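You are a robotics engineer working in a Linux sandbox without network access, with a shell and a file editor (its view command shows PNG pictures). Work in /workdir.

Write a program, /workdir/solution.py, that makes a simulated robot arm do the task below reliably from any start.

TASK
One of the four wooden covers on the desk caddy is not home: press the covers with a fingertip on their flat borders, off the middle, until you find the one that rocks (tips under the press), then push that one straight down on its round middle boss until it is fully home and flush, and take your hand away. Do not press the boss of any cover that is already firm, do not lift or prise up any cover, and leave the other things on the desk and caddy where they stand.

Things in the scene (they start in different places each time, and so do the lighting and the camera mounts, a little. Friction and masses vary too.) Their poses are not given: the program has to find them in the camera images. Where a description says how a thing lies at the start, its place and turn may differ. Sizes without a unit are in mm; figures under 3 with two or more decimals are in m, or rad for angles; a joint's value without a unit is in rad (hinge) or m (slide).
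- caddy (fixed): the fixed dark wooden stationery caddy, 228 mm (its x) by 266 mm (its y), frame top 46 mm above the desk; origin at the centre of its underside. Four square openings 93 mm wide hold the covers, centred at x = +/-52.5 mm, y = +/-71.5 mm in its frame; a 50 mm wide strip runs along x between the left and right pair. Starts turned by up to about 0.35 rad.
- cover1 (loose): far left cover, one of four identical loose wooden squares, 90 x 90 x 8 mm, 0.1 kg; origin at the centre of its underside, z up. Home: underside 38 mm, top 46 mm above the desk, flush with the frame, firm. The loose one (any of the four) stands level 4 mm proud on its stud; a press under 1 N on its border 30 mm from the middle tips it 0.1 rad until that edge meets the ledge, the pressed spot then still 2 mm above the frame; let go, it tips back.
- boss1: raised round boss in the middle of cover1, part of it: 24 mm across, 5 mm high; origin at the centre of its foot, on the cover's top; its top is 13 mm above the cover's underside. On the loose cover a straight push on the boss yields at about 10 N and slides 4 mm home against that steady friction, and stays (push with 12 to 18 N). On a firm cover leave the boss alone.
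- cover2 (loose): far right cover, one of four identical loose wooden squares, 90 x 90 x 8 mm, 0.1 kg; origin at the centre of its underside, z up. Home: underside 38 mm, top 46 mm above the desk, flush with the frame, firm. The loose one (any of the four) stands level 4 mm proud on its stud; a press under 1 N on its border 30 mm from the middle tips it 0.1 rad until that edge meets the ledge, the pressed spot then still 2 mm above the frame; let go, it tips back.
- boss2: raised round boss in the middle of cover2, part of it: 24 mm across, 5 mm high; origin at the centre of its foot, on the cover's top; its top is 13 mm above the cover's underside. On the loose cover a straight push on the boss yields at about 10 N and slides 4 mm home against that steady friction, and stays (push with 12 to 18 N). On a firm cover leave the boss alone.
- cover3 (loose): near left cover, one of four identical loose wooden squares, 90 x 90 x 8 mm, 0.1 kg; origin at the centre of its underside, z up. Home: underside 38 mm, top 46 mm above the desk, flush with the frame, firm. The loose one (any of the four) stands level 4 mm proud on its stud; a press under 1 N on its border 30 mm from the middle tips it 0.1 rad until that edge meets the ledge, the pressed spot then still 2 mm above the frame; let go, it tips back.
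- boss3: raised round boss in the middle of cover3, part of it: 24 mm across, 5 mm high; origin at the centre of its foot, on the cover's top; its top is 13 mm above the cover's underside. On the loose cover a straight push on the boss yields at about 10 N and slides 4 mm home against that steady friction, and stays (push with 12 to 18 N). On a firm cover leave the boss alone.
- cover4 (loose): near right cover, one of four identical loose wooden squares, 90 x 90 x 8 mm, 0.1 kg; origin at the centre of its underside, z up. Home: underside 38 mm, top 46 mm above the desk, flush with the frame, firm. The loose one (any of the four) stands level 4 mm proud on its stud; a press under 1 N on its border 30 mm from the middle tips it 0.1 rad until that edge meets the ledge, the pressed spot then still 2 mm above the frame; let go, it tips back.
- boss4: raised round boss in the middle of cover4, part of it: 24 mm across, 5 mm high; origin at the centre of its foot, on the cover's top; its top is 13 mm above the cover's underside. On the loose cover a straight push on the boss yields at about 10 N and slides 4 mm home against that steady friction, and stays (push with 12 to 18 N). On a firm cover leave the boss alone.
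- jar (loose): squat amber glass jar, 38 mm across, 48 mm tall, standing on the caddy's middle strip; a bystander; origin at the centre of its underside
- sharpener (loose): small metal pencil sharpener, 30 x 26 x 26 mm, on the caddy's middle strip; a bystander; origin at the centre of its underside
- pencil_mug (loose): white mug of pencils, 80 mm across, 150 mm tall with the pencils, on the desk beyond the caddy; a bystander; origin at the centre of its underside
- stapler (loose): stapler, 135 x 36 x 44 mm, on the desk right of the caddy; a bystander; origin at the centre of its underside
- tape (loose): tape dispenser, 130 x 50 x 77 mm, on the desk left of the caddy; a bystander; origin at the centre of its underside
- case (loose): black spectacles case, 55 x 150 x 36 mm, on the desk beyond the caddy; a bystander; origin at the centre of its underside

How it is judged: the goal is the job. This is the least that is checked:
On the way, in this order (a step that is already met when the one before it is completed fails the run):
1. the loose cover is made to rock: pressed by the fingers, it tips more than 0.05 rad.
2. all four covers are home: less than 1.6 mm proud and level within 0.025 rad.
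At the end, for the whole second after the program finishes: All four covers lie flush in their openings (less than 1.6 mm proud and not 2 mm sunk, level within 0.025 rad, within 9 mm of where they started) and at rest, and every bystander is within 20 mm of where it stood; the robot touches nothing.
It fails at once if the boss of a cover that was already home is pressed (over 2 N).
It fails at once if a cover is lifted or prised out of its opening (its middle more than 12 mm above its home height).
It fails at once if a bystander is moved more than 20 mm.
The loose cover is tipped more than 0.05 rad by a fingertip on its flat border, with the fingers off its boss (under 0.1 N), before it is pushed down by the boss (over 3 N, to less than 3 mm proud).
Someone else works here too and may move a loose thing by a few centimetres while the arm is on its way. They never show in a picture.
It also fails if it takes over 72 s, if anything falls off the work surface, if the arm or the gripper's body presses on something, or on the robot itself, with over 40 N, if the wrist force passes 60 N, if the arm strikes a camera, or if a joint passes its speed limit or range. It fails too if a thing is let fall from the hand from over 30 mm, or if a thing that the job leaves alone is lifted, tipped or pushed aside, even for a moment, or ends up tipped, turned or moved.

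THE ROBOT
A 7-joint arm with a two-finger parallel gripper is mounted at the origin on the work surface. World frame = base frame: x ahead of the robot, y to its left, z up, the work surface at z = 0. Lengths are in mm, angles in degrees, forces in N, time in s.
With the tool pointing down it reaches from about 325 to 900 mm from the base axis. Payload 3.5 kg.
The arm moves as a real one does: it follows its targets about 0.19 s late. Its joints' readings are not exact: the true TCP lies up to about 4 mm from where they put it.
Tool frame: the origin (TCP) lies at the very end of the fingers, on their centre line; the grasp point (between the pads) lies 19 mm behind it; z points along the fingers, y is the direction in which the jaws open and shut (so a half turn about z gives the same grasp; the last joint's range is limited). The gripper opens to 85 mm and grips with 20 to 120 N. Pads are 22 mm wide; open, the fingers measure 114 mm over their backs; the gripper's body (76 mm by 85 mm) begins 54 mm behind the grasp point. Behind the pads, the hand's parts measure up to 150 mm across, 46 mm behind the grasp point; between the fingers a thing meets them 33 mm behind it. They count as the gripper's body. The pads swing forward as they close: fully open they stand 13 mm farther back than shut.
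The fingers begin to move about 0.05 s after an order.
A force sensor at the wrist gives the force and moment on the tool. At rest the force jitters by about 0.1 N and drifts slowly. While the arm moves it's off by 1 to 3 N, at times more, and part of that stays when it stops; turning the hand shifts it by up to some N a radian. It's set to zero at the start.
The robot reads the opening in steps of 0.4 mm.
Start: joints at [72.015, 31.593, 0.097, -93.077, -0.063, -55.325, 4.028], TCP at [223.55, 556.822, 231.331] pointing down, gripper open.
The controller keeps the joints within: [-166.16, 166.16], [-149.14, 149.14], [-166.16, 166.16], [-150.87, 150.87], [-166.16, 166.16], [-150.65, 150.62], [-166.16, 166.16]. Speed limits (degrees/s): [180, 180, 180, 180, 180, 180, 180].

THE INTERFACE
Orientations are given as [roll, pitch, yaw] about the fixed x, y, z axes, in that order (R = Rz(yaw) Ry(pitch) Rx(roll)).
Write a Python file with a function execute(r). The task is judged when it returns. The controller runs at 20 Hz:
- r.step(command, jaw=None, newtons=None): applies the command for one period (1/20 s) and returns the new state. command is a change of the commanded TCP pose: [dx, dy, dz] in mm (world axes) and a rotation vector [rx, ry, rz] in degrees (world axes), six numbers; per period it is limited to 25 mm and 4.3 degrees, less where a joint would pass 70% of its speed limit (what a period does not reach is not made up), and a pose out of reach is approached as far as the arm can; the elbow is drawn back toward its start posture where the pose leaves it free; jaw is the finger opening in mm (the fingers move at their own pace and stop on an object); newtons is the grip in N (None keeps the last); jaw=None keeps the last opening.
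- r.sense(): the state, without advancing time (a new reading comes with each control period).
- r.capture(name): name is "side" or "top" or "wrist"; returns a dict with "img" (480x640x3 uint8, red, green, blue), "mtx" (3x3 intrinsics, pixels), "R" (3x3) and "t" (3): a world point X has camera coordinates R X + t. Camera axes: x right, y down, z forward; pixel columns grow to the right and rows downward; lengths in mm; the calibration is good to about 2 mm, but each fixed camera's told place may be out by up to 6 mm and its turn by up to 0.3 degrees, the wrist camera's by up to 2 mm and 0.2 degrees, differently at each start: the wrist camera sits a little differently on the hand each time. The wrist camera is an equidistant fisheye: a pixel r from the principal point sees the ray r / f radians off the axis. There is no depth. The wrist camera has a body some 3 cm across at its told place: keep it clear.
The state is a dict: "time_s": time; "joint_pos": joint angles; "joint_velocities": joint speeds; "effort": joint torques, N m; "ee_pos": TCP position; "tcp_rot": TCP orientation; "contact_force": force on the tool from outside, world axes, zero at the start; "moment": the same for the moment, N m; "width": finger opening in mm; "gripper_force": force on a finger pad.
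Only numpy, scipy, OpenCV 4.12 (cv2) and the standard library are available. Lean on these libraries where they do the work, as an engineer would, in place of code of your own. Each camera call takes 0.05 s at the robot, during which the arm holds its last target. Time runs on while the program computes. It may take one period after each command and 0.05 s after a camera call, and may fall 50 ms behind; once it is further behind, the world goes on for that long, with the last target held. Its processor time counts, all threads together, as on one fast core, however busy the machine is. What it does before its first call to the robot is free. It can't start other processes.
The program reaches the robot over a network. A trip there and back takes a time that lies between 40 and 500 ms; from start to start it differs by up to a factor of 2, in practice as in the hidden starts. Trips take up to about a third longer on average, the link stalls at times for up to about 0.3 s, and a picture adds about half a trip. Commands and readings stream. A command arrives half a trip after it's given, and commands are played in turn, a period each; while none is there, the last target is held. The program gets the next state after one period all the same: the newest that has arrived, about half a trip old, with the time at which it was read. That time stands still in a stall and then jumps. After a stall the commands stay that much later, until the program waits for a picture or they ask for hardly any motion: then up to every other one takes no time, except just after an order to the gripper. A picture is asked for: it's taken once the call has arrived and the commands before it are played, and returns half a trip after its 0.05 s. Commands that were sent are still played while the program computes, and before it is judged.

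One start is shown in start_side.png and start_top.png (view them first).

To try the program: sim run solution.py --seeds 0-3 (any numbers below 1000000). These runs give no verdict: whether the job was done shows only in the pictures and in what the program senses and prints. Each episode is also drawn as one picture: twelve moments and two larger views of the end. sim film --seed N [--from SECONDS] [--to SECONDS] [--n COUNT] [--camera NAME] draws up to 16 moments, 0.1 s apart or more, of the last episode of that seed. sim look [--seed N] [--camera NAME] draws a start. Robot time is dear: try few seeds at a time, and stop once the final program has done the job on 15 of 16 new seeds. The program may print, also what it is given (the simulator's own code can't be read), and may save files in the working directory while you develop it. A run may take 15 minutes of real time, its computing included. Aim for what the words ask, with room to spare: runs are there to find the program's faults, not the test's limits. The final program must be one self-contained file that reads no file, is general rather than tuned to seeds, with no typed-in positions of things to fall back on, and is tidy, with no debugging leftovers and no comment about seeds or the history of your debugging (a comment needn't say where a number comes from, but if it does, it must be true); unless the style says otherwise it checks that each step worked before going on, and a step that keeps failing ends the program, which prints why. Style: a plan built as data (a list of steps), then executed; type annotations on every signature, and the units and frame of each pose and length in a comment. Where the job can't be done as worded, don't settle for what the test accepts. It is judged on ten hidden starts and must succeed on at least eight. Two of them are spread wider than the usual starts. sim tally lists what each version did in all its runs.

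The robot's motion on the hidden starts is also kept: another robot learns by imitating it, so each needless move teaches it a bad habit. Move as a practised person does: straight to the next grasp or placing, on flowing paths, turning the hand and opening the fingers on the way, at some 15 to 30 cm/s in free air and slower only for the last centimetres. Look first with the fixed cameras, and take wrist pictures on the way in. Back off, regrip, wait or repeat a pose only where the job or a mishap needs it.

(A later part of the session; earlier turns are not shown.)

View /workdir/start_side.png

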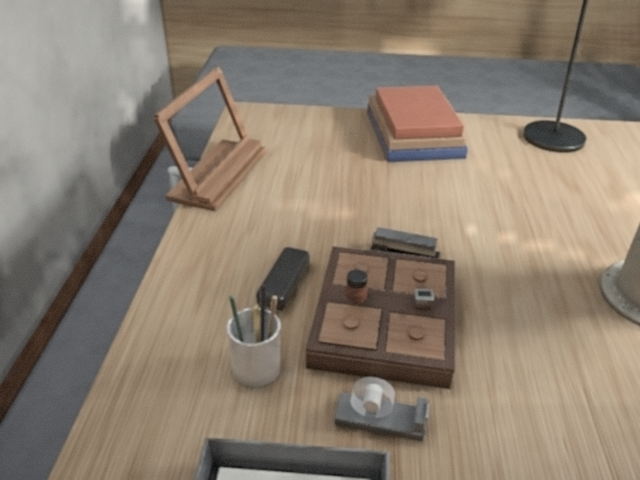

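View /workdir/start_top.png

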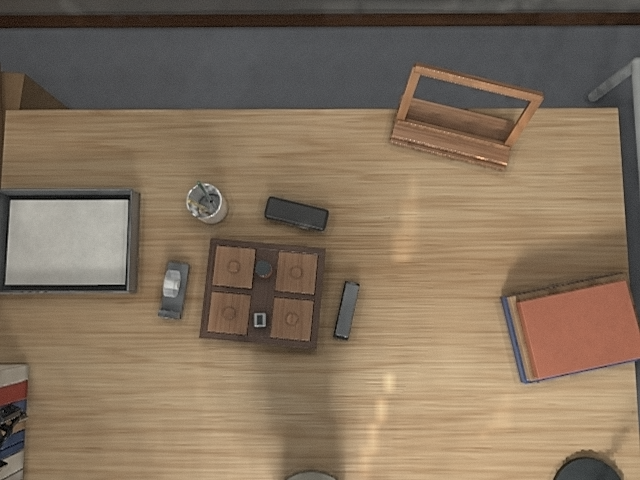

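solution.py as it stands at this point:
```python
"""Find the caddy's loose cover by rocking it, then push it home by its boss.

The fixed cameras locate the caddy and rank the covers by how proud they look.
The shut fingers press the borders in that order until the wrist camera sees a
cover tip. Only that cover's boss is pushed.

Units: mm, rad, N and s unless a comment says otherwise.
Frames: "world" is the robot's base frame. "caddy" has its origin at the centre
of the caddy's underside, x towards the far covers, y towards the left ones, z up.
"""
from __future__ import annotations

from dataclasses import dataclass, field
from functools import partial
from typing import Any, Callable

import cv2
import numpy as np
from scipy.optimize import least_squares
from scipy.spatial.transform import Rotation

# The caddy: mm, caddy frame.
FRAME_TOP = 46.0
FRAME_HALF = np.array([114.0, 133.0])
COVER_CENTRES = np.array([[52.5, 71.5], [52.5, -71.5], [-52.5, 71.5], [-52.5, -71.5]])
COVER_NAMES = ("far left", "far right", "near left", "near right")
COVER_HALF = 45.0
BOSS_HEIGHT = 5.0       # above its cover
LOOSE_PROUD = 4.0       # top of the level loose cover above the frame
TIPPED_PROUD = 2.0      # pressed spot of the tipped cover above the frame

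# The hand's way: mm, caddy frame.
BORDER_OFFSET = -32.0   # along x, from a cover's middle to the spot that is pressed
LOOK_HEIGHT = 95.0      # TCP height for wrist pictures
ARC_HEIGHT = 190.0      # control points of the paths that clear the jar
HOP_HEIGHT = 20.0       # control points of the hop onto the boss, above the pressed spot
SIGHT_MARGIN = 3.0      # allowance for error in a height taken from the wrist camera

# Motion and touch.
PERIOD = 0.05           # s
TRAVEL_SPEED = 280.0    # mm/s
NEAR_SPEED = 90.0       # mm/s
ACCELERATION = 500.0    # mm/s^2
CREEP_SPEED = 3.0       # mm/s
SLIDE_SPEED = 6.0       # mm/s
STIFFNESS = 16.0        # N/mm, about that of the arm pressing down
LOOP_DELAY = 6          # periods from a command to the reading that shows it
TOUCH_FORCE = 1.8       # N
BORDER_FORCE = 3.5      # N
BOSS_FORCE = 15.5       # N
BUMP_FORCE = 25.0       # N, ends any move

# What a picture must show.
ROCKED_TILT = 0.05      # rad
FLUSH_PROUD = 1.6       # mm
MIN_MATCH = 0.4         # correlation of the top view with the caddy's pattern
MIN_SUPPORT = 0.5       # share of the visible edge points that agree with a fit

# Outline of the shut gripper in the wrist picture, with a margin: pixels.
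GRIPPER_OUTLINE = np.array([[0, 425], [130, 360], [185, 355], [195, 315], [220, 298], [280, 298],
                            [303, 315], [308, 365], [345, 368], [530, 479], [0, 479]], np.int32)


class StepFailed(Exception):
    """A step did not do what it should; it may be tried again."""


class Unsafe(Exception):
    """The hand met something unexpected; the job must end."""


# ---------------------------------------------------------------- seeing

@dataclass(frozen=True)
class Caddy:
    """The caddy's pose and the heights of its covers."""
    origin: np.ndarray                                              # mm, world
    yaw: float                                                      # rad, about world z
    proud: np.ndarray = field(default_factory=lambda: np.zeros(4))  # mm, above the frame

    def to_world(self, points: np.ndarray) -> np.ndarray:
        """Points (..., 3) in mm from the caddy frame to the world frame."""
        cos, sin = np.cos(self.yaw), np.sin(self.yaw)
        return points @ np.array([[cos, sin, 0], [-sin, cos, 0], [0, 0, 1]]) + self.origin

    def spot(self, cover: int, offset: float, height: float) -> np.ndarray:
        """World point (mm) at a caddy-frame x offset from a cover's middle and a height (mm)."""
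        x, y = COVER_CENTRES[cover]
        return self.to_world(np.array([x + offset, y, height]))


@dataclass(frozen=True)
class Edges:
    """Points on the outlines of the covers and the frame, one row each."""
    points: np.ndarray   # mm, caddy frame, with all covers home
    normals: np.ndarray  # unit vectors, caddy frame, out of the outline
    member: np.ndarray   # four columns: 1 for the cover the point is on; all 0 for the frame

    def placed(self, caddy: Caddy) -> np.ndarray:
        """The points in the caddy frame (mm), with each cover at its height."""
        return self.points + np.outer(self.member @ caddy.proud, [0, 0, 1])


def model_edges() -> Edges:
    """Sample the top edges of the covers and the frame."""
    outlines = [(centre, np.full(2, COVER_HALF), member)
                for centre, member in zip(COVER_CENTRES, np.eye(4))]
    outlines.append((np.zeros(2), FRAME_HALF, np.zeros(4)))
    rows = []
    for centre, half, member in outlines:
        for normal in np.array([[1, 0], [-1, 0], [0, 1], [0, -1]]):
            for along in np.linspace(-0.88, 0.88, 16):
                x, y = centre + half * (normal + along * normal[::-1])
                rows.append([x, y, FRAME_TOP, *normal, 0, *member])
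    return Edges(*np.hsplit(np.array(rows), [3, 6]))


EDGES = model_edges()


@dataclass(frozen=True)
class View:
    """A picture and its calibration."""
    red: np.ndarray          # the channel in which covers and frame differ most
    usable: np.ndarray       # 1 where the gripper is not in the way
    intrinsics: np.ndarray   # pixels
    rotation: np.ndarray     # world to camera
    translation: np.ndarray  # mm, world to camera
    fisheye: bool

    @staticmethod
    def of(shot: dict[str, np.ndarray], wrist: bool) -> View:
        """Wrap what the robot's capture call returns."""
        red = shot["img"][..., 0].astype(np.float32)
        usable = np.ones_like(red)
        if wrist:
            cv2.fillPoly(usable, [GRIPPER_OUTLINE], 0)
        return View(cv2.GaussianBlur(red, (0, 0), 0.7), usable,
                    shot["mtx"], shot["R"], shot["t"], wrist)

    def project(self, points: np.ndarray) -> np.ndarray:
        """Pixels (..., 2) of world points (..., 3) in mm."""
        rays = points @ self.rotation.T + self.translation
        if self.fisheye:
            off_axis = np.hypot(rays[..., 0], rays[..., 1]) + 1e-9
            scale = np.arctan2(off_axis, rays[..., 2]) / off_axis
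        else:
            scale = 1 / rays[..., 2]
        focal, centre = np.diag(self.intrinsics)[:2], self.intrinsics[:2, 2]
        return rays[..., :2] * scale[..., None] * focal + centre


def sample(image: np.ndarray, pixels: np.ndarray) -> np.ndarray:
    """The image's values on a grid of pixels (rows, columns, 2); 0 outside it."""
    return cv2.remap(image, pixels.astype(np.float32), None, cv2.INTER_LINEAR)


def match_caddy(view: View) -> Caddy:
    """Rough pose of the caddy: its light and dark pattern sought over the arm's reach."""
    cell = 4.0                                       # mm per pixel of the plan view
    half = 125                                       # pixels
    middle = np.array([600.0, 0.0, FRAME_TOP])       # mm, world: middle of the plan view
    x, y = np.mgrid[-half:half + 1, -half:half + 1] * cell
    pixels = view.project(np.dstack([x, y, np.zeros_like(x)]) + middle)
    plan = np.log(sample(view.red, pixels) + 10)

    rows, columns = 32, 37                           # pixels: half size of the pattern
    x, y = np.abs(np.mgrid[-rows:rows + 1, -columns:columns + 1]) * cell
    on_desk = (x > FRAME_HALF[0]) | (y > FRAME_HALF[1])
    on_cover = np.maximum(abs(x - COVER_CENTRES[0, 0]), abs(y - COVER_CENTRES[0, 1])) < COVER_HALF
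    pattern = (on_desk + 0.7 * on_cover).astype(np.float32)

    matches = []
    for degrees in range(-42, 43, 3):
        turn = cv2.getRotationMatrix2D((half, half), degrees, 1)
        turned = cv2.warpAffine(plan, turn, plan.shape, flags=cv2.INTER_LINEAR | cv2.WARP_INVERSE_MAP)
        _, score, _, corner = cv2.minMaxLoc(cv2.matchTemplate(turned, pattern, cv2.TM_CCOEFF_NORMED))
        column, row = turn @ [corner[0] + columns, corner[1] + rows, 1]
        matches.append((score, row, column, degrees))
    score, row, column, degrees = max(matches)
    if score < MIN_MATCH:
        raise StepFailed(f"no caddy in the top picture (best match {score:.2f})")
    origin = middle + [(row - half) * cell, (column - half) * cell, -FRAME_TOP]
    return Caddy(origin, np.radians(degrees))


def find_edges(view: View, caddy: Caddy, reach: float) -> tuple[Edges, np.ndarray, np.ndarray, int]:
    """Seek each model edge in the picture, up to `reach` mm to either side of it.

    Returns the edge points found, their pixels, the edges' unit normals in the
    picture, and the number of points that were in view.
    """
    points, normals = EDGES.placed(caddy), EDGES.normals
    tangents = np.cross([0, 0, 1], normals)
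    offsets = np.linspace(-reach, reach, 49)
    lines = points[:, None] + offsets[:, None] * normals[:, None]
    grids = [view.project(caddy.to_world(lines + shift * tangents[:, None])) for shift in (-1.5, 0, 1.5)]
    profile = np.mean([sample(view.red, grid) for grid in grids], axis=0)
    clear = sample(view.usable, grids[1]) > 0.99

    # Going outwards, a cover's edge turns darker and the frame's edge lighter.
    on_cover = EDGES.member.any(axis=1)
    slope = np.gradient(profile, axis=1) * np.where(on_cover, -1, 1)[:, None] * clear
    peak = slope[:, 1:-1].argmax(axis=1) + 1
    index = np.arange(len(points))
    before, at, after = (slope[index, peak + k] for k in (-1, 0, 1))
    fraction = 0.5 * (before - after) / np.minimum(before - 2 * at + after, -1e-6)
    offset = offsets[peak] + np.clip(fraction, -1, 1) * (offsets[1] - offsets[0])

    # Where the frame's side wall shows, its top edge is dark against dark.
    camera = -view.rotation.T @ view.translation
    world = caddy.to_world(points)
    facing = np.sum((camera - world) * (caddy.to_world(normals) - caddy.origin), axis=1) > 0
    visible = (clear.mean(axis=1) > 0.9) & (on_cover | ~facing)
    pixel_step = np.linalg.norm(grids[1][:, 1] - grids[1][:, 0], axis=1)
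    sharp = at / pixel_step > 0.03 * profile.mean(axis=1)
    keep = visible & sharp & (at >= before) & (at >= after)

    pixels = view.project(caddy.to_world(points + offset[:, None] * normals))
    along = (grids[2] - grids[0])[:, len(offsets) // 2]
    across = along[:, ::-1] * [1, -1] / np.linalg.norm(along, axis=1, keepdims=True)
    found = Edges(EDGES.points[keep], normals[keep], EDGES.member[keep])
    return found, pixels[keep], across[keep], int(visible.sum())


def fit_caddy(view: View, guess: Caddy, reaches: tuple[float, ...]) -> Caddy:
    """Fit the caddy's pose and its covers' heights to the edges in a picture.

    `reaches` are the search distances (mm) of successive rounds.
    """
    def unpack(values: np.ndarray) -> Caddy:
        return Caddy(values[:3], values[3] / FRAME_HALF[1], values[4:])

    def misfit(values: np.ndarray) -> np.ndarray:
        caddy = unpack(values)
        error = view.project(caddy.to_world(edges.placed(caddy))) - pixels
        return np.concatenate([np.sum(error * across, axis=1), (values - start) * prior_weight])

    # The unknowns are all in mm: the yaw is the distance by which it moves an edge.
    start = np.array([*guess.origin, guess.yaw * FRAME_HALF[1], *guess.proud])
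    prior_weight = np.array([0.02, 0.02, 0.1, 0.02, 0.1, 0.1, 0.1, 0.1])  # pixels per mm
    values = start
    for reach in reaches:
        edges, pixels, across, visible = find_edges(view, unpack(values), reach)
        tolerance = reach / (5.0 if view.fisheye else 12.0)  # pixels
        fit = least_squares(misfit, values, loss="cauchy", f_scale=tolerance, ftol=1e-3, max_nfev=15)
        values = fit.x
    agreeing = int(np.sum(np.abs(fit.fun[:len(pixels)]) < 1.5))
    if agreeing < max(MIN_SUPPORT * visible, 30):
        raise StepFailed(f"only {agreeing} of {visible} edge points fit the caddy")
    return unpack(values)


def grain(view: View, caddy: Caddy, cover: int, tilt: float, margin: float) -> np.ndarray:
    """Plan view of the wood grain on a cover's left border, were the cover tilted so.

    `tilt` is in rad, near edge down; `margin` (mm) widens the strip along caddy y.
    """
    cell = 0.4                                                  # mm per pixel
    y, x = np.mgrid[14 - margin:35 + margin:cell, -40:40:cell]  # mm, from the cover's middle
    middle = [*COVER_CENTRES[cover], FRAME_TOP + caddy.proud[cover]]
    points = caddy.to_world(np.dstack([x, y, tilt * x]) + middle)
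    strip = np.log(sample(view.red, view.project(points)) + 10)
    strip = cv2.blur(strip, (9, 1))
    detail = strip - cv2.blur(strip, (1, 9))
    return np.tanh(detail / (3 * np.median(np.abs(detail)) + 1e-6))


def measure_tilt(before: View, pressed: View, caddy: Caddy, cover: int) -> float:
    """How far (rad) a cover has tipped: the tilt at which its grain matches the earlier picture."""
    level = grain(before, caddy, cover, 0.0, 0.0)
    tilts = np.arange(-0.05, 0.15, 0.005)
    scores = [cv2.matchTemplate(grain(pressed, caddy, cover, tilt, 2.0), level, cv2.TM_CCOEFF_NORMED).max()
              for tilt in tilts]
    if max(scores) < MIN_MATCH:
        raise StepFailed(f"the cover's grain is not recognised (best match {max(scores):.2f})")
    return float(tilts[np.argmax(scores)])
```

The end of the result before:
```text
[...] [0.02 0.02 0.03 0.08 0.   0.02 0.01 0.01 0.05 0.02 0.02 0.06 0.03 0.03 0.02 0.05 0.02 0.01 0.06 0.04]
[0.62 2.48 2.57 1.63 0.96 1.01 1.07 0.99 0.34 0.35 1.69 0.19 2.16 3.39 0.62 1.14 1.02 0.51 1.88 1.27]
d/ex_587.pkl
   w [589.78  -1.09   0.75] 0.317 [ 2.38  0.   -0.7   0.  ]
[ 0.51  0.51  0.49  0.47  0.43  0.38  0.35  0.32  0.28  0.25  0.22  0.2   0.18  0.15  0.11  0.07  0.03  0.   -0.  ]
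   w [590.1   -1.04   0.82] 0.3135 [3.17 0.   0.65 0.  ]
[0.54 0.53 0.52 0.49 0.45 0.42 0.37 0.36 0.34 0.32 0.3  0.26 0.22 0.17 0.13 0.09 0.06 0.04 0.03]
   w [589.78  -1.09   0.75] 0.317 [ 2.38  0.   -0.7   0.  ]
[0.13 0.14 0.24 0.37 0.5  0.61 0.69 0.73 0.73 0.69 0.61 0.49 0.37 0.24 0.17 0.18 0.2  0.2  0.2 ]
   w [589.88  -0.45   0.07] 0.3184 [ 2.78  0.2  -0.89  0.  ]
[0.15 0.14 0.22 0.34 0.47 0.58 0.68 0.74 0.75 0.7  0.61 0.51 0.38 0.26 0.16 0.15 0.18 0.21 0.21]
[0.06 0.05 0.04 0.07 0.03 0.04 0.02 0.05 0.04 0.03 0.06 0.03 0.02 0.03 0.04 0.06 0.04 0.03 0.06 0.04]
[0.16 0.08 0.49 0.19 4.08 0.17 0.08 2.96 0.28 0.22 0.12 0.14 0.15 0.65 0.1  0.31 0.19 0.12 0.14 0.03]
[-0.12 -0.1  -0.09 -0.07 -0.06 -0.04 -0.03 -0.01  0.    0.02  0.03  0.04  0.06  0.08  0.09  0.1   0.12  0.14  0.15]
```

```bash
cd /workdir; cat >> solution.py <<'E'


# ---------------------------------------------------------------- moving

class Arm:
    """Smooth moves and gentle presses with shut fingers. Positions: mm, world frame."""

    def __init__(self, robot: Any) -> None:
        self.robot = robot
        self.state = robot.sense()
        self.target = self.position               # commanded TCP position
        self.attitude = self.measured_attitude    # commanded TCP orientation
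        self.recent_fz = deque([0.0], maxlen=7)   # N, world z
        self.free_fz = 0.0                        # N, the reading with nothing touched

    @property
    def position(self) -> np.ndarray:
        """Measured TCP position."""
        return np.array(self.state["ee_pos"], float)

    @property
    def measured_attitude(self) -> Rotation:
        """Measured TCP orientation, world frame."""
        return Rotation.from_euler("xyz", self.state["tcp_rot"], degrees=True)

    @property
    def load(self) -> float:
        """Upward force on the fingers, N."""
        return self.recent_fz[-1] - self.free_fz

    def look(self, camera: str) -> View:
        """Take a picture."""
        return View.of(self.robot.capture(camera), wrist=camera == "wrist")

    def tare(self) -> None:
        """Take the latest force readings as those of touching nothing."""
        self.free_fz = float(np.median(self.recent_fz))

    def command(self, target: np.ndarray, turn: np.ndarray | None = None) -> None:
        """One period: aim at a position and turn by a rotation vector (rad, world)."""
        turn = np.zeros(3) if turn is None else turn
        self.state = self.robot.step([*(target - self.target), *np.degrees(turn)], jaw=0.0)
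        self.target = target
        self.attitude = Rotation.from_rotvec(turn) * self.attitude
        self.recent_fz.append(float(self.state["contact_force"][2]))

    def settle(self) -> None:
        """Let the arm catch up, then count further moves from where it really is."""
        for _ in range(round(1.5 / PERIOD)):
            time, position = self.state["time_s"], self.position
            self.command(self.target)
            if np.linalg.norm(self.position - position) < SETTLED_SPEED * (self.state["time_s"] - time):
                break
        self.target, self.attitude = self.position, self.measured_attitude

    def glide(self, controls: list[np.ndarray], speed: float,
              attitude: Rotation | None = None, guarded: bool = True) -> None:
        """Follow the Bezier curve from here through `controls`, at up to `speed` mm/s.

        The hand turns to `attitude` on the way. A guarded move ends the job on a bump.
        """
        curve = BPoly(np.array([self.target, *controls])[:, None], [0, 1])(np.linspace(0, 1, 200))
        travelled = np.append(0, np.cumsum(np.linalg.norm(np.diff(curve, axis=0), axis=1)))
        length = max(travelled[-1], 1e-6)
        ramp = np.pi / 2 * min(speed, np.sqrt(length * ACCELERATION * 2 / np.pi)) / ACCELERATION  # s
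        duration = max(length / speed + ramp, 2 * ramp, PERIOD)
        times = np.arange(PERIOD / 2, duration, PERIOD)
        pace = np.sin(np.pi / 2 * np.minimum(np.minimum(times, duration - times) / ramp, 1)) ** 2
        pace /= pace.sum()
        path = make_interp_spline(travelled, curve, k=1)(np.cumsum(pace) * length)
        turn = np.zeros(3) if attitude is None else (attitude * self.attitude.inv()).as_rotvec()
        for point, share in zip(path, pace):
            self.command(point, share * turn)
            if guarded and np.linalg.norm(self.state["contact_force"]) > BUMP_FORCE:
                raise Unsafe("the hand bumped into something")

    def press(self, force: float, floor: float) -> float:
        """Press down until `force` (N) is borne at rest; return the TCP's height there.

        Fails if the TCP sinks below the world height `floor` first.
        """
        commanded = deque([self.target[2]] * LOOP_DELAY, maxlen=LOOP_DELAY)
        heights: deque[float] = deque(maxlen=4)
        for _ in range(round(8.0 / PERIOD)):
            # The arm is a spring: limiting the command's lead limits the force, even in a stall.
            height = max(self.target[2] - CREEP_SPEED * PERIOD,
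                         self.position[2] - force / STIFFNESS - CREEP_LEAD)
            if self.load > TOUCH_FORCE:
                # The force just read is the answer to a command given LOOP_DELAY ago.
                height = max(height, commanded[0] - (force - self.load) / STIFFNESS)
            commanded.append(height)
            time = self.state["time_s"]
            self.command(np.append(self.target[:2], height))
            if self.state["time_s"] == time:
                continue
            if self.position[2] < floor:
                raise StepFailed("the fingers met no firm support where it should be")
            if self.load > force - FORCE_TOLERANCE:
                heights.append(self.position[2])
            else:
                heights.clear()
            if len(heights) == heights.maxlen and np.ptp(heights) < STILL_TRAVEL:
                return heights[-1]
        raise StepFailed(f"the press did not steady at {force} N")


# ---------------------------------------------------------------- the job

class Job:
    """The actions of the plan, and what they have found out so far."""
    caddy: Caddy          # latest estimate
    order: list[int]      # the covers, proudest first
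    cover: int            # the one being worked on
    untouched: View       # wrist picture of that cover before the press
    border_height: float  # mm, world: TCP height with its border pressed down

    def __init__(self, robot: Any) -> None:
        self.arm = Arm(robot)
        self.found_loose = False
        self.over_caddy = False

    def searching(self) -> bool:
        """Whether the loose cover is still to be found."""
        return not self.found_loose

    def hand_attitude(self) -> Rotation:
        """Pointing down, jaws along the strip so that the knuckles pass beside the jar."""
        return Rotation.from_euler("xyz", [np.pi, 0, self.caddy.yaw + np.pi / 2])

    def survey(self) -> None:
        """Locate the caddy and rank its covers with the fixed cameras."""
        top, side = self.arm.look("top"), self.arm.look("side")
        above = fit_caddy(top, match_caddy(top), (9, 5))
        aside = fit_caddy(side, Caddy(above.origin * [1, 1, 0], above.yaw), (28, 14, 8, 6))
        self.caddy = Caddy((above.origin + aside.origin) * [0.5, 0.5, 0], above.yaw)
        self.order = [int(cover) for cover in np.argsort(-aside.proud)]

    def reach(self, rank: int) -> None:
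        """Arc over to the cover of that rank, shutting the fingers and turning on the way."""
        self.cover = self.order[rank]
        start = self.arm.target
        goal = self.caddy.spot(self.cover, BORDER_OFFSET, LOOK_HEIGHT)
        self.arm.glide([np.append(start[:2], max(start[2], ARC_HEIGHT)),
                        np.append(goal[:2], ARC_HEIGHT), goal], TRAVEL_SPEED, self.hand_attitude())
        self.over_caddy = True

    def aim(self) -> None:
        """Refine the caddy's pose with the wrist camera, and check where the hand is."""
        self.untouched = self.arm.look("wrist")
        level = Caddy(self.caddy.origin * [1, 1, 0], self.caddy.yaw)
        self.caddy = fit_caddy(self.untouched, level, (24, 9, 4))
        self.arm.settle()
        if self.arm.state["width"] > 2.0:
            raise StepFailed("the fingers are not shut")
        if np.linalg.norm(self.arm.position - self.caddy.spot(self.cover, BORDER_OFFSET, LOOK_HEIGHT)) > 40:
            raise StepFailed("the hand is not over the cover")

    def press_border(self) -> None:
        """Come down on the cover's near border and press it lightly."""
        top = FRAME_TOP + self.caddy.proud[self.cover]
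        goal = self.caddy.spot(self.cover, BORDER_OFFSET, top + SIGHT_MARGIN)
        self.arm.glide([goal + [0, 0, 20], goal], NEAR_SPEED, self.hand_attitude())
        self.arm.tare()
        self.border_height = self.arm.press(BORDER_FORCE, floor=goal[2] - 2 * SIGHT_MARGIN - LOOSE_PROUD)

    def watch_tilt(self) -> None:
        """See whether the cover has tipped under the fingertip."""
        tilt = measure_tilt(self.untouched, self.arm.look("wrist"), self.caddy, self.cover)
        self.found_loose = tilt > ROCKED_TILT
        print(f"The {COVER_NAMES[self.cover]} cover {'rocks' if self.found_loose else 'is firm'}"
              f" (tilt {tilt:.3f} rad).")

    def push_home(self) -> None:
        """Hop onto the loose cover's boss and push it straight down to its stop."""
        if not self.found_loose:
            raise StepFailed("none of the covers rocked")
        centre = self.caddy.spot(self.cover, 0.0, 0.0)[:2]
        home = self.border_height - TIPPED_PROUD + BOSS_HEIGHT   # mm, world: boss top when flush
        apex = self.border_height + HOP_HEIGHT
        self.arm.glide([np.append(self.arm.target[:2], apex), np.append(centre, apex),
                        np.append(centre, home + LOOSE_PROUD + BOSS_CLEARANCE)], NEAR_SPEED)
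        self.arm.glide([np.append(centre, home - YIELD_FORCE / STIFFNESS)], SLIDE_SPEED)
        reached = self.arm.press(BOSS_FORCE, floor=home - BOSS_HEIGHT / 2)
        if reached > home + HOME_TOLERANCE:
            reached = self.arm.press(MAX_BOSS_FORCE, floor=home - BOSS_HEIGHT / 2)
        if reached > home + HOME_TOLERANCE:
            raise StepFailed(f"the cover sticks {reached - home:.1f} mm short of home")

    def withdraw(self) -> None:
        """Lift the hand straight up, clear of the caddy and what stands on it."""
        x, y, z = self.arm.target
        self.arm.glide([np.array([x, y, max(z + 10, CLEAR_HEIGHT)])], TRAVEL_SPEED, guarded=False)

    def confirm_flush(self) -> None:
        """See that the pushed cover has stayed level with the firm one beside it."""
        proud = fit_caddy(self.arm.look("wrist"), Caddy(self.caddy.origin, self.caddy.yaw), (9, 4)).proud
        step = proud[self.cover] - proud[(self.cover + 2) % 4]
        if abs(step) > FLUSH_PROUD:
            raise StepFailed(f"the cover looks {step:.1f} mm proud")
        print(f"The {COVER_NAMES[self.cover]} cover is home ({step:+.1f} mm from its neighbour).")


@dataclass(frozen=True)
class Step:
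    """One entry of the plan."""
    name: str
    action: Callable[[], None]
    tries: int = 1
    when: Callable[[], bool] | None = None   # the step is skipped if this says no


def build_plan(job: Job) -> list[Step]:
    """The whole job as a list of steps."""
    plan = [Step("survey the caddy", job.survey, tries=3)]
    for rank in range(len(COVER_CENTRES)):
        plan += [Step("reach for a cover", partial(job.reach, rank), when=job.searching),
                 Step("aim at its border", job.aim, tries=3, when=job.searching),
                 Step("press its border", job.press_border, when=job.searching),
                 Step("see whether it rocks", job.watch_tilt, tries=3, when=job.searching)]
    return plan + [Step("push the loose cover home", job.push_home),
                   Step("take the hand away", job.withdraw),
                   Step("see that the cover is flush", job.confirm_flush, tries=3)]


def run_step(step: Step) -> bool:
    """Carry out a step; print why and return False if it fails for good."""
    for attempt in range(1, step.tries + 1):
        try:
            step.action()
            return True
        except StepFailed as failure:
            print(f"Could not {step.name} (try {attempt} of {step.tries}): {failure}.")
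        except Unsafe as failure:
            print(f"Could not {step.name}: {failure}.")
            break
    return False


def execute(r: Any) -> None:
    """Build the plan and carry it out."""
    job = Job(r)
    for step in build_plan(job):
        if (step.when is None or step.when()) and not run_step(step):
            print("Giving up.")
            if job.arm.target[2] < CLEAR_HEIGHT:
                job.withdraw()
            return
E
python3 - <<'E'
s=open('solution.py').read()
def rep(a,b):
    global s
    assert s.count(a)==1,a
    s=s.replace(a,b)
rep("from dataclasses","from collections import deque\nfrom dataclasses")
rep("from scipy.optimize","from scipy.interpolate import BPoly, make_interp_spline\nfrom scipy.optimize")
rep("        self.over_caddy = False\n","");rep("        self.over_caddy = True\n","")
rep("SIGHT_MARGIN = 3.0 ","CLEAR_HEIGHT = 130.0    # TCP height at the end\nBOSS_CLEARANCE = 1.5    # above the boss at the end of that hop\nSIGHT_MARGIN = 3.0 ")
rep("STIFFNESS = 16","SETTLED_SPEED = 4.0     # mm/s\nCREEP_LEAD = 0.9        # mm by which the command runs ahead of a creeping arm\nSTILL_TRAVEL = 0.1      # mm in four readings: less counts as at rest\nHOME_TOLERANCE = 1.0    # mm\nSTIFFNESS = 16")
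rep("BOSS_FORCE = 15.5       # N","YIELD_FORCE = 10.0      # N, at which the loose cover slides\nBOSS_FORCE = 15.0       # N\nMAX_BOSS_FORCE = 18.0   # N\nFORCE_TOLERANCE = 1.0   # N")
rep("# correlation of the top view with the caddy's pattern","# correlation of a pattern with the picture it is sought in")
open('solution.py','w').write(s)
E
cat > harness.txt <<'E'

import pickle,time as _t
_ex=execute
class _R:
    def __init__(s,r): s.r=r;s.log=[];s.pics=[];s.name=''
    def sense(s): return s.r.sense()
    def step(s,c,**k):
        st=s.r.step(c,**k);s.log.append((s.name,np.array(c),st));return st
    def capture(s,n):
        c=s.r.capture(n);s.pics.append((n,s.name,c));return c
_rs=run_step
def execute(r):
    global run_step
    R=_R(r);np.set_printoptions(precision=2,suppress=True)
    def rs(step):
        R.name=step.name;n=len(R.log);ok=_rs(step);j=getattr(step.action,'func',step.action).__self__
        fz=[l[2]['contact_force'][2] for l in R.log[n:]] or [0]
        ex=''
        if step.name.startswith(('survey','aim')) and ok: ex=f'{j.caddy.origin} {j.caddy.yaw:.3f} {j.caddy.proud} {j.order}'
        if step.name.startswith('press') and ok: ex=f'touch-vis {j.border_height-46-j.caddy.origin[2]-j.caddy.proud[j.cover]:.2f} free {j.arm.free_fz:.2f}'
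        if step.name.startswith('push') and ok: ex=f'boss-border {j.arm.position[2]-j.border_height:.2f} end {j.arm.load:.1f}'
        if ex: print(f'{r.sense()["time_s"]:.2f} {step.name[:12]} maxfz {max(fz):.1f} {ex}')
        return ok
    run_step=rs
    _ex(R)
    pickle.dump((R.log,R.pics),open('d/run_%d_%d.pkl'%(_t.time(),R.pics[0][2]['t'][1]*100),'wb'))
E
cat solution.py harness.txt > dev.py; sim run dev.py --seeds 2-4
```

```text
seed 2: ran (15.82 s)
  peaks (forces smoothed over 0.04 s; joint_speed as a share of its limit): {'wrist_N': 1.99, 'joint_speed': 0.21}
  printed:
    0.38 survey the c maxfz 0.0 [591.85 -49.1   -0.  ] -0.289 [0. 0. 0. 0.] [1, 0, 2, 3]
    4.58 aim at its b maxfz 0.5 [581.73 -54.22  -0.12] -0.286 [-1.61  3.58 -0.36  0.36] [1, 0, 2, 3]
    Could not press its border (try 1 of 1): the press did not steady at 3.5 N.
    Giving up.
seed 3: ran (13.65 s)
  peaks (forces smoothed over 0.04 s; joint_speed as a share of its limit): {'wrist_N': 15.72, 'joint_speed': 0.25}
  printed:
    0.26 survey the c maxfz 0.0 [614.38  -2.03   0.  ] 0.057 [0. 0. 0. 0.] [2, 1, 3, 0]
    3.90 aim at its b maxfz -0.2 [612.63  -1.03   0.55] 0.060 [-0.57  0.24  2.49  0.  ] [2, 1, 3, 0]
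    8.61 press its bo maxfz 7.2 touch-vis -0.17 free -0.54
    The near left cover rocks (tilt 0.105 rad).
    11.18 push the loo maxfz 14.4 boss-border 3.44 end 14.9
    The near left cover is home (-0.0 mm from its neighbour).
seed 4: ran (14.62 s)
  peaks (forces smoothed over 0.04 s; joint_speed as a share of its limit): {'wrist_N': 15.36, 'joint_speed': 0.22}
  printed:
    0.25 survey the c maxfz 0.0 [532.15   1.1   -0.  ] -0.298 [0. 0. 0. 0.] [1, 3, 0, 2]
    4.27 aim at its b maxfz -0.0 [531.29   2.97  -0.93] -0.290 [-1.72  2.9  -0.7  -0.  ] [1, 3, 0, 2]
    9.32 press its bo maxfz 6.6 touch-vis 1.05 free -0.35
    The far right cover rocks (tilt 0.100 rad).
    12.08 push the loo maxfz 14.3 boss-border 3.30 end 14.7
    The far right cover is home (-0.5 mm from its neighbour).
seed 2 drawn, picture: /workdir/pics/film_11_2.png
seed 3 drawn, picture: /workdir/pics/film_11_3.png
seed 4 drawn, picture: /workdir/pics/film_11_4.png
3 run
```

```bash
cd /workdir; cat > l.py <<'E'
import pickle,glob,sys,numpy as np
np.set_printoptions(precision=2,suppress=True,linewidth=200)
f=sys.argv[1];a,b,st=map(int,sys.argv[2:5])
log,pics=pickle.load(open(f,'rb'));z=log[0][2]['ee_pos'].copy()
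for k,(n,c,s) in enumerate(log):
    z=z+c[:3]
    if a<=k<b and k%st==0: print(k,n[:8],'%.2f'%s['time_s'],c[:3],z,s['ee_pos'],s['contact_force'])
E
ls d; for f in d/run*; do echo $f; python3 l.py $f 66 130 2; done; python3 l.py $(ls d/run* | tail -1) 130 300 3
```

```text
ex_583.pkl
ex_587.pkl
run_1799215153_62576.pkl
run_1799215154_64472.pkl
run_1799215154_64787.pkl
start_1799214703051.pkl
start_1799214704587.pkl
start_1799214704611.pkl
start_1799214704840.pkl
start_1799214708054.pkl
start_1799214709862.pkl
d/run_1799215153_62576.pkl
66 aim at i 3.75 [0. 0. 0.] [525.82  64.65  95.  ] [527.5   65.34 101.05] [-0.66  0.29 -0.43]
68 aim at i 3.86 [0. 0. 0.] [525.82  64.65  95.  ] [527.5   64.73 100.82] [-0.8   0.23 -0.63]
70 press it 3.96 [-0.01  0.   -0.09] [525.81  64.65  94.91] [527.51  64.8  100.67] [-0.48  0.19 -0.52]
72 press it 4.06 [-0.22  0.04 -1.83] [525.51  64.7   92.35] [527.54  64.92 100.6 ] [-0.49  0.1  -0.43]
74 press it 4.16 [-0.44  0.07 -4.03] [524.71  64.83  85.27] [527.45  64.96 100.39] [-0.29  0.13 -0.32]
76 press it 4.26 [-0.42  0.07 -4.48] [523.83  64.97  76.32] [527.94  65.15  98.71] [-0.01 -0.1  -0.02]
78 press it 4.35 [-0.33  0.05 -4.49] [523.12  65.09  67.35] [527.89  65.41  94.17] [-0.43 -0.84 -0.31]
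80 press it 4.45 [-0.23  0.04 -4.49] [522.61  65.17  58.37] [526.22  65.46  86.18] [-1.07 -0.02  0.52]
82 press it 4.56 [-0.09  0.01 -3.63] [522.36  65.21  50.39] [525.05  65.55  76.7 ] [-0.51  0.4  -0.63]
84 press it 4.65 [-0.01  0.   -1.27] [522.33  65.22  46.64] [524.46  65.64  68.68] [-0.41  0.33 -0.16]
86 press it 4.76 [-0.  0. -0.] [522.33  65.22  46.29] [523.78  65.67  59.98] [-0.58  0.34 -1.26]
88 press it 4.85 [ 0.    0.   -0.15] [522.33  65.22  52.95] [523.41  65.65  55.09] [-0.61  0.7  -1.44]
90 press it 4.96 [ 0.    0.   -0.15] [522.33  65.22  52.65] [523.12  65.53  53.92] [-0.82 -0.   -1.35]
92 press it 5.05 [ 0.    0.   -0.15] [522.33  65.22  52.35] [523.52  65.45  56.42] [-0.12 -0.37 -0.81]
94 press it 5.16 [ 0.    0.   -0.15] [522.33  65.22  52.05] [524.02  65.57  58.04] [-0.   -0.25 -0.54]
96 press it 5.26 [ 0.    0.   -0.15] [522.33  65.22  51.75] [523.95  65.66  58.11] [-0.13  0.01 -0.95]
98 press it 5.34 [ 0.    0.   -0.15] [522.33  65.22  51.45] [524.13  65.67  58.31] [-0.22  0.1  -0.67]
100 press it 5.45 [ 0.    0.   -0.15] [522.33  65.22  51.28] [524.    65.64  57.87] [ 0.04 -0.03 -0.45]
102 press it 5.56 [ 0.    0.   -0.15] [522.33  65.22  50.98] [523.75  65.6   57.32] [ 0.14 -0.01 -0.8 ]
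104 press it 5.66 [ 0.    0.   -0.15] [522.33  65.22  50.68] [523.64  65.58  56.98] [-0.05 -0.02 -0.63]
106 press it 5.75 [ 0.    0.   -0.15] [522.33  65.22  50.38] [523.53  65.57  56.71] [ 0.19  0.12 -0.34]
108 press it 5.85 [ 0.    0.   -0.15] [522.33  65.22  50.08] [523.56  65.58  56.39] [ 0.05 -0.01 -0.54]
110 press it 5.95 [ 0.    0.   -0.15] [522.33  65.22  49.78] [523.67  65.59  56.09] [ 0.05 -0.04 -0.66]
112 press it 6.06 [ 0.    0.   -0.15] [522.33  65.22  49.48] [523.72  65.6   55.76] [-0.3   0.01 -0.4 ]
114 press it 6.15 [ 0.    0.   -0.15] [522.33  65.22  49.18] [523.74  65.6   55.48] [-0.21  0.23 -0.61]
116 press it 6.25 [ 0.    0.   -0.15] [522.33  65.22  48.88] [523.77  65.61  55.18] [-0.31  0.15 -0.19]
118 press it 6.36 [ 0.    0.   -0.15] [522.33  65.22  48.58] [523.78  65.61  54.85] [-0.05  0.27 -0.46]
120 press it 6.45 [ 0.    0.   -0.15] [522.33  65.22  48.28] [523.79  65.61  54.58] [-0.2   0.05 -0.23]
122 press it 6.56 [ 0.    0.   -0.15] [522.33  65.22  47.98] [523.8   65.61  54.26] [-0.25  0.2  -0.1 ]
124 press it 6.66 [ 0.    0.   -0.15] [522.33  65.22  47.68] [523.8   65.61  53.96] [-0.25  0.59 -0.05]
126 press it 6.76 [ 0.    0.   -0.15] [522.33  65.22  47.38] [523.81  65.62  53.66] [-0.08  0.47 -0.04]
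128 press it 6.85 [ 0.    0.   -0.15] [522.33  65.22  47.08] [523.8   65.61  53.38] [-0.52  0.19 -0.3 ]
d/run_1799215154_64472.pkl
66 reach fo 3.59 [ 0.02 -0.05 -1.01] [530.58 -73.14  95.58] [527.01 -65.18 117.72] [1.12 0.41 0.17]
68 reach fo 3.69 [ 0.   -0.   -0.12] [530.59 -73.15  94.99] [529.46 -69.38 109.65] [-0.14 -0.35 -0.46]
70 aim at i 3.97 [0. 0. 0.] [530.59 -73.15  94.99] [531.94 -71.87 101.8 ] [ 0.12  0.09 -0.3 ]
72 aim at i 3.97 [0. 0. 0.] [530.59 -73.15  94.99] [531.94 -71.87 101.8 ] [ 0.12  0.09 -0.3 ]
74 aim at i 3.97 [0. 0. 0.] [530.59 -73.15  94.99] [531.94 -71.87 101.8 ] [ 0.12  0.09 -0.3 ]
76 aim at i 4.27 [0. 0. 0.] [530.59 -73.15  94.99] [532.2  -72.54 100.88] [ 0.24  0.08 -0.2 ]
78 press it 4.37 [-0.04  0.03 -0.74] [530.55 -73.12  94.17] [532.18 -72.63 100.72] [ 0.29 -0.03 -0.06]
80 press it 4.47 [-0.16  0.11 -3.06] [530.28 -72.95  89.27] [532.21 -72.61 100.6 ] [ 0.21  0.16 -0.09]
82 press it 4.57 [-0.22  0.14 -4.48] [529.86 -72.67  80.74] [532.49 -72.69 100.19] [0.03 0.62 0.07]
84 press it 4.66 [-0.18  0.12 -4.49] [529.48 -72.41  71.75] [533.42 -72.89  98.17] [1.27 0.38 0.16]
86 press it 4.77 [-0.14  0.09 -4.5 ] [529.18 -72.21  62.76] [532.66 -72.95  91.6 ] [ 0.79 -1.    0.88]
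88 press it 4.85 [-0.09  0.06 -4.44] [528.98 -72.08  53.82] [531.72 -72.44  84.61] [0.8  0.65 1.25]
90 press it 4.97 [-0.02  0.01 -2.78] [528.91 -72.03  47.18] [531.05 -71.91  74.35] [-0.6  0.5 -0.2]
92 press it 5.07 [-0.    0.   -0.53] [528.9  -72.03  45.11] [530.75 -71.56  65.62] [-0.01  1.32 -0.78]
94 press it 5.16 [0.   0.   9.42] [528.9  -72.03  54.5 ] [530.28 -71.52  58.46] [ 0.34  0.65 -0.74]
96 press it 5.27 [ 0.    0.   -0.15] [528.9  -72.03  54.2 ] [529.95 -71.48  53.22] [ 0.8  -0.24 -0.1 ]
98 press it 5.36 [ 0.    0.   -0.15] [528.9  -72.03  53.9 ] [529.65 -71.53  53.81] [-0.39  0.51 -0.76]
100 press it 5.47 [ 0.    0.   -0.15] [528.9  -72.03  53.6 ] [530.3  -71.72  58.06] [-0.05  0.06  0.01]
102 press it 5.57 [ 0.    0.   -0.15] [528.9  -72.03  53.3 ] [530.75 -71.72  59.51] [0.39 0.31 0.06]
104 press it 5.67 [ 0.    0.   -0.15] [528.9  -72.03  53.  ] [530.51 -71.62  59.41] [ 0.14  0.12 -0.4 ]
106 press it 5.77 [ 0.    0.   -0.15] [528.9  -72.03  52.7 ] [530.67 -71.66  59.54] [ 0.21  0.2  -0.19]
108 press it 5.87 [ 0.    0.   -0.15] [528.9  -72.03  52.4 ] [530.46 -71.65  59.11] [ 0.3  -0.01 -0.37]
110 press it 5.97 [ 0.    0.   -0.15] [528.9  -72.03  52.1 ] [530.2  -71.62  58.6 ] [ 0.2  -0.03 -0.44]
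112 press it 6.07 [ 0.    0.   -0.15] [528.9  -72.03  51.8 ] [530.05 -71.61  58.21] [ 0.3   0.25 -0.41]
114 press it 6.17 [ 0.    0.   -0.15] [528.9  -72.03  51.5 ] [530.21 -71.62  57.88] [ 0.26  0.22 -0.5 ]
116 press it 6.26 [ 0.    0.   -0.15] [528.9  -72.03  51.2 ] [530.27 -71.63  57.6 ] [ 0.33  0.14 -0.1 ]
118 press it 6.37 [ 0.    0.   -0.15] [528.9  -72.03  50.9 ] [530.32 -71.63  57.26] [ 0.01 -0.11  0.16]
120 press it 6.46 [ 0.    0.   -0.15] [528.9  -72.03  50.6 ] [530.34 -71.64  56.98] [ 0.01 -0.2  -0.1 ]
122 press it 6.57 [ 0.    0.   -0.15] [528.9  -72.03  50.3 ] [530.37 -71.64  56.66] [0.18 0.09 0.16]
124 press it 6.67 [ 0.    0.   -0.15] [528.9  -72.03  50.  ] [530.39 -71.64  56.36] [ 0.27 -0.24  0.11]
126 press it 6.77 [ 0.    0.   -0.15] [528.9  -72.03  49.7 ] [530.4  -71.64  56.06] [ 0.42 -0.15  0.03]
128 press it 6.87 [ 0.    0.   -0.15] [528.9  -72.03  49.4 ] [530.42 -71.64  55.76] [ 0.48 -0.16  0.03]
d/run_1799215154_64787.pkl
66 reach fo 3.73 [ 2.01 -3.69 -4.45] [ 588.43 -118.66  108.49] [567.32 -77.88 141.4 ] [-0.67 -1.32  0.74]
68 reach fo 3.83 [ 0.74 -1.36 -3.42] [ 590.49 -122.45  101.02] [576.87 -97.07 131.55] [-0.49 -0.14  1.1 ]
70 reach fo 3.94 [ 0.13 -0.23 -1.77] [ 590.96 -123.31   96.64] [ 583.87 -110.76  121.39] [1.28 0.08 0.22]
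72 reach fo 4.04 [ 0.01 -0.02 -0.49] [ 590.99 -123.38   95.11] [ 588.08 -117.33  112.71] [ 1.78 -0.98 -0.8 ]
74 reach fo 4.14 [ 0. -0. -0.] [ 591.   -123.38   94.98] [ 590.14 -120.22  106.39] [-0.64 -0.38 -0.23]
76 aim at i 4.42 [0. 0. 0.] [ 591.   -123.38   94.98] [ 592.5  -122.17  101.6 ] [0.17 0.02 0.24]
78 aim at i 4.50 [0. 0. 0.] [ 591.   -123.38   94.98] [ 592.62 -122.4   101.37] [0.18 0.54 0.46]
80 press it 4.62 [-0.03 -0.02 -0.08] [ 590.97 -123.4    94.9 ] [ 592.59 -122.65  101.01] [0.38 0.08 0.54]
82 press it 4.72 [-0.66 -0.35 -1.69] [ 590.04 -123.89   92.54] [ 592.57 -122.81  100.81] [ 0.46 -0.01  0.51]
84 press it 4.73 [-1.35 -0.72 -3.75] [ 587.62 -125.17   85.97] [ 592.57 -122.82  100.79] [0.5  0.12 0.57]
86 press it 4.92 [-1.33 -0.7  -4.24] [ 584.88 -126.62   77.53] [ 593.11 -123.28  100.07] [ 0.49 -0.26  0.11]
88 press it 5.01 [-1.1  -0.58 -4.32] [ 582.56 -127.84   68.92] [ 592.22 -123.4    98.83] [-0.01 -0.16 -0.57]
90 press it 5.12 [-0.8  -0.42 -4.41] [ 580.79 -128.78   60.15] [ 591.82 -123.67   96.63] [ 0.16 -0.56 -0.02]
92 press it 5.22 [-0.37 -0.2  -3.97] [ 579.8  -129.3    51.76] [ 589.54 -124.15   90.19] [ 0.19 -0.07 -0.34]
94 press it 5.32 [-0.04 -0.02 -1.75] [ 579.61 -129.4    47.03] [ 586.87 -125.28   82.87] [ 0.16  0.31 -1.02]
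96 press it 5.42 [-0.   -0.   -0.06] [ 579.6  -129.41   46.3 ] [ 584.45 -126.94   74.53] [-1.    0.75  0.17]
98 press it 5.52 [ 0.    0.   -0.15] [ 579.6  -129.41   67.1 ] [ 582.73 -127.92   66.07] [-1.35 -0.23  0.27]
100 press it 5.62 [ 0.    0.   -0.15] [ 579.6  -129.41   66.8 ] [ 581.35 -128.51   58.04] [-0.21  0.05 -0.03]
102 press it 5.72 [ 0.    0.   -0.15] [ 579.6  -129.41   66.5 ] [ 579.3  -128.51   56.28] [ 0.04 -0.4  -1.7 ]
104 press it 5.82 [ 0.    0.   -0.15] [ 579.6  -129.41   66.2 ] [ 580.84 -129.59   66.08] [ 0.2  -0.26 -0.02]
106 press it 5.92 [ 0.    0.   -0.15] [ 579.6  -129.41   65.9 ] [ 582.15 -129.91   71.74] [-0.59 -0.45  0.56]
108 press it 6.00 [ 0.    0.   -0.15] [ 579.6  -129.41   65.6 ] [ 581.59 -129.53   72.02] [-0.27 -0.01 -0.2 ]
110 press it 6.12 [ 0.    0.   -0.15] [ 579.6  -129.41   65.3 ] [ 581.25 -129.47   71.97] [-0.15  0.07 -0.14]
112 press it 6.21 [ 0.    0.   -0.15] [ 579.6  -129.41   65.  ] [ 581.07 -129.28   71.64] [-0.14  0.1  -0.34]
114 press it 6.33 [ 0.    0.   -0.15] [ 579.6  -129.41   64.7 ] [ 580.88 -129.25   71.16] [ 0.27 -0.24 -0.26]
116 press it 6.41 [ 0.    0.   -0.15] [ 579.6  -129.41   64.4 ] [ 580.77 -129.2    70.86] [ 0.11 -0.35 -0.34]
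118 press it 6.51 [ 0.    0.   -0.15] [ 579.6  -129.41   64.1 ] [ 580.65 -129.19   70.57] [-0.19 -0.3  -0.18]
120 press it 6.62 [ 0.    0.   -0.15] [ 579.6  -129.41   63.8 ] [ 580.89 -129.25   70.29] [-0.25 -0.43 -0.42]
122 press it 6.72 [ 0.    0.   -0.15] [ 579.6  -129.41   63.5 ] [ 581.02 -129.3    70.02] [ 0.21 -0.06 -0.51]
124 press it 6.82 [ 0.    0.   -0.15] [ 579.6  -129.41   63.2 ] [ 581.14 -129.32   69.75] [ 0.42 -0.02 -0.13]
126 press it 6.92 [ 0.    0.   -0.15] [ 579.6  -129.41   62.9 ] [ 581.23 -129.34   69.48] [ 0.1  -0.14  0.07]
128 press it 7.03 [ 0.    0.   -0.15] [ 579.6  -129.41   62.6 ] [ 581.4  -129.16   69.15] [ 0.07  0.09 -0.05]
132 press it 7.22 [ 0.    0.   -0.15] [ 579.6  -129.41   62.  ] [ 581.2  -129.01   68.46] [-0.25  0.05  0.11]
135 press it 7.37 [ 0.    0.   -0.15] [ 579.6  -129.41   61.55] [ 581.16 -128.95   67.98] [-0.48  0.15  0.14]
138 press it 7.52 [ 0.    0.   -0.15] [ 579.6  -129.41   61.1 ] [ 581.13 -128.91   67.52] [-0.21  0.11 -0.14]
141 press it 7.67 [ 0.    0.   -0.15] [ 579.6  -129.41   60.65] [ 581.11 -128.89   67.03] [-0.21 -0.21 -0.04]
144 press it 7.83 [ 0.    0.   -0.15] [ 579.6  -129.41   60.2 ] [ 581.11 -128.88   66.58] [-0.48 -0.09 -0.1 ]
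147 press it 7.97 [ 0.    0.   -0.15] [ 579.6  -129.41   59.75] [ 581.11 -128.86   66.15] [-0.2  -0.25  0.07]
150 press it 8.12 [ 0.    0.   -0.15] [ 579.6  -129.41   59.3 ] [ 581.11 -128.85   65.7 ] [-0.08  0.04  0.23]
153 press it 8.28 [ 0.    0.   -0.15] [ 579.6  -129.41   58.85] [ 581.12 -128.84   65.23] [-0.32 -0.21 -0.  ]
156 press it 8.43 [ 0.    0.   -0.15] [ 579.6  -129.41   58.4 ] [ 581.12 -128.83   64.77] [ 0.13 -0.25  0.05]
159 press it 8.56 [ 0.    0.   -0.15] [ 579.6  -129.41   57.95] [ 581.11 -128.84   64.37] [ 0.02 -0.25 -0.2 ]
162 press it 8.70 [ 0.    0.   -0.15] [ 579.6  -129.41   57.5 ] [ 581.1  -128.93   63.95] [ 0.02 -0.33 -0.03]
165 press it 8.88 [ 0.    0.   -0.15] [ 579.6  -129.41   57.05] [ 581.08 -129.01   63.43] [ 0.2  -0.38 -0.15]
168 press it 9.02 [ 0.    0.   -0.15] [ 579.6  -129.41   56.6 ] [ 581.07 -129.04   63.01] [-0.   -0.29 -0.07]
171 press it 9.18 [ 0.    0.   -0.15] [ 579.6  -129.41   56.15] [ 581.08 -129.05   62.54] [ 0.12 -0.27 -0.2 ]
174 press it 9.32 [ 0.    0.   -0.15] [ 579.6  -129.41   55.7 ] [ 581.07 -129.05   62.11] [-0.08 -0.38 -0.13]
177 press it 9.47 [ 0.    0.   -0.15] [ 579.6  -129.41   55.25] [ 581.07 -129.07   61.64] [ 0.07 -0.3   0.01]
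180 press it 9.62 [ 0.    0.   -0.15] [ 579.6  -129.41   54.8 ] [ 581.07 -129.08   61.22] [-0.27 -0.36  0.03]
183 press it 9.77 [ 0.    0.   -0.15] [ 579.6  -129.41   54.35] [ 581.07 -129.09   60.76] [-0.05 -0.23  0.09]
186 press it 9.91 [ 0.    0.   -0.15] [ 579.6  -129.41   53.9 ] [ 581.12 -128.99   60.36] [-0.17 -0.4   0.01]
189 press it 10.07 [ 0.    0.   -0.15] [ 579.6  -129.41   53.45] [ 581.1  -129.     59.85] [-0.18 -0.33 -0.09]
192 press it 10.22 [ 0.    0.   -0.15] [ 579.6  -129.41   53.  ] [ 581.1  -129.01   59.4 ] [-0.04 -0.38 -0.24]
195 press it 10.38 [ 0.    0.   -0.15] [ 579.6  -129.41   52.55] [ 581.11 -129.02   58.95] [-0.23 -0.29 -0.13]
198 press it 10.52 [ 0.    0.   -0.15] [ 579.6  -129.41   52.1 ] [ 581.11 -129.01   58.53] [-0.03 -0.21 -0.36]
201 press it 10.66 [ 0.    0.   -0.15] [ 579.6  -129.41   51.65] [ 581.1  -128.97   58.09] [ 0.18 -0.08 -0.38]
204 press it 10.82 [ 0.    0.   -0.15] [ 579.6  -129.41   51.2 ] [ 581.1  -128.96   57.59] [ 0.03 -0.36 -0.17]
207 press it 10.97 [ 0.    0.   -0.15] [ 579.6  -129.41   50.75] [ 581.1  -128.94   57.14] [ 0.2  -0.36  0.01]
210 press it 11.12 [ 0.    0.   -0.15] [ 579.6  -129.41   50.3 ] [ 581.1  -128.93   56.69] [ 0.06 -0.33  0.11]
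213 press it 11.27 [ 0.    0.   -0.15] [ 579.6  -129.41   49.85] [ 581.1  -128.93   56.26] [ 0.08 -0.29 -0.01]
216 press it 11.43 [ 0.    0.   -0.15] [ 579.6  -129.41   49.4 ] [ 581.11 -128.92   55.78] [-0.07 -0.23  0.26]
219 press it 11.57 [ 0.    0.   -0.15] [ 579.6  -129.41   48.95] [ 581.1  -128.92   55.33] [-0.   -0.43 -0.02]
222 press it 11.72 [ 0.    0.   -0.15] [ 579.6  -129.41   48.5 ] [ 581.1  -128.92   54.88] [ 0.02 -0.31  0.19]
225 press it 11.87 [ 0.    0.   -0.15] [ 579.6  -129.41   48.05] [ 581.11 -128.92   54.45] [ 0.3  -0.32  0.15]
228 press it 12.02 [ 0.    0.   -0.15] [ 579.6  -129.41   47.6 ] [ 581.11 -128.91   54.  ] [ 0.12 -0.27  0.15]
231 press it 12.17 [ 0.    0.   -0.15] [ 579.6  -129.41   47.15] [ 581.11 -128.91   53.56] [ 0.25  0.06 -0.22]
234 press it 12.32 [ 0.    0.   -0.15] [ 579.6  -129.41   46.7 ] [ 581.11 -128.91   53.08] [ 0.22 -0.27  0.04]
237 press it 12.47 [ 0.    0.   -0.15] [ 579.6  -129.41   46.25] [ 581.11 -128.91   52.65] [ 0.12 -0.5   0.07]
240 press it 12.62 [ 0.    0.   -0.15] [ 579.6  -129.41   45.8 ] [ 581.11 -128.91   52.17] [ 0.01 -0.47  0.08]
243 press it 12.77 [ 0.    0.   -0.15] [ 579.6  -129.41   45.35] [ 581.12 -128.9    51.75] [ 0.1  -0.27  0.13]
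246 press it 12.91 [ 0.    0.   -0.15] [ 579.6  -129.41   44.9 ] [ 581.12 -128.89   51.32] [-0.12 -0.25  0.03]
249 press it 13.07 [ 0.    0.   -0.15] [ 579.6  -129.41   44.45] [ 581.05 -128.93   50.88] [-0.13 -0.1   0.39]
252 press it 13.22 [ 0.    0.   -0.15] [ 579.6  -129.41   44.  ] [ 580.92 -129.     50.41] [-0.64 -0.04  0.69]
255 press it 13.38 [ 0.    0.   -0.15] [ 579.6  -129.41   43.55] [ 580.95 -129.05   49.95] [-0.5  -0.1   0.65]
258 press it 13.53 [0.   0.   0.43] [ 579.6  -129.41   43.88] [ 580.97 -129.07   49.5 ] [-0.79 -0.04  0.9 ]
261 press it 13.67 [0.   0.   3.34] [ 579.6  -129.41   50.55] [ 580.97 -129.06   49.22] [-0.86  0.1   2.02]
264 press it 13.82 [-0.    0.    6.79] [ 579.6  -129.41   67.71] [ 580.83 -128.98   49.82] [ 0.44 -0.84 -0.43]
267 press it 13.97 [ 0.   -0.    7.96] [ 579.6  -129.41   91.15] [ 579.75 -129.04   58.53] [-0.19  0.28 -0.39]
270 press it 14.12 [ 0.  -0.   5.9] [ 579.6  -129.41  111.54] [ 580.82 -129.3    77.34] [ 0.71  0.18 -0.39]
273 press it 14.26 [0.   0.   2.28] [ 579.6  -129.41  122.02] [ 581.6  -129.14   97.39] [-0.32  0.41 -0.05]
276 press it 14.42 [0.   0.   0.07] [ 579.6  -129.41  123.85] [ 581.91 -129.17  116.87] [ 0.47 -0.31 -0.17]
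```

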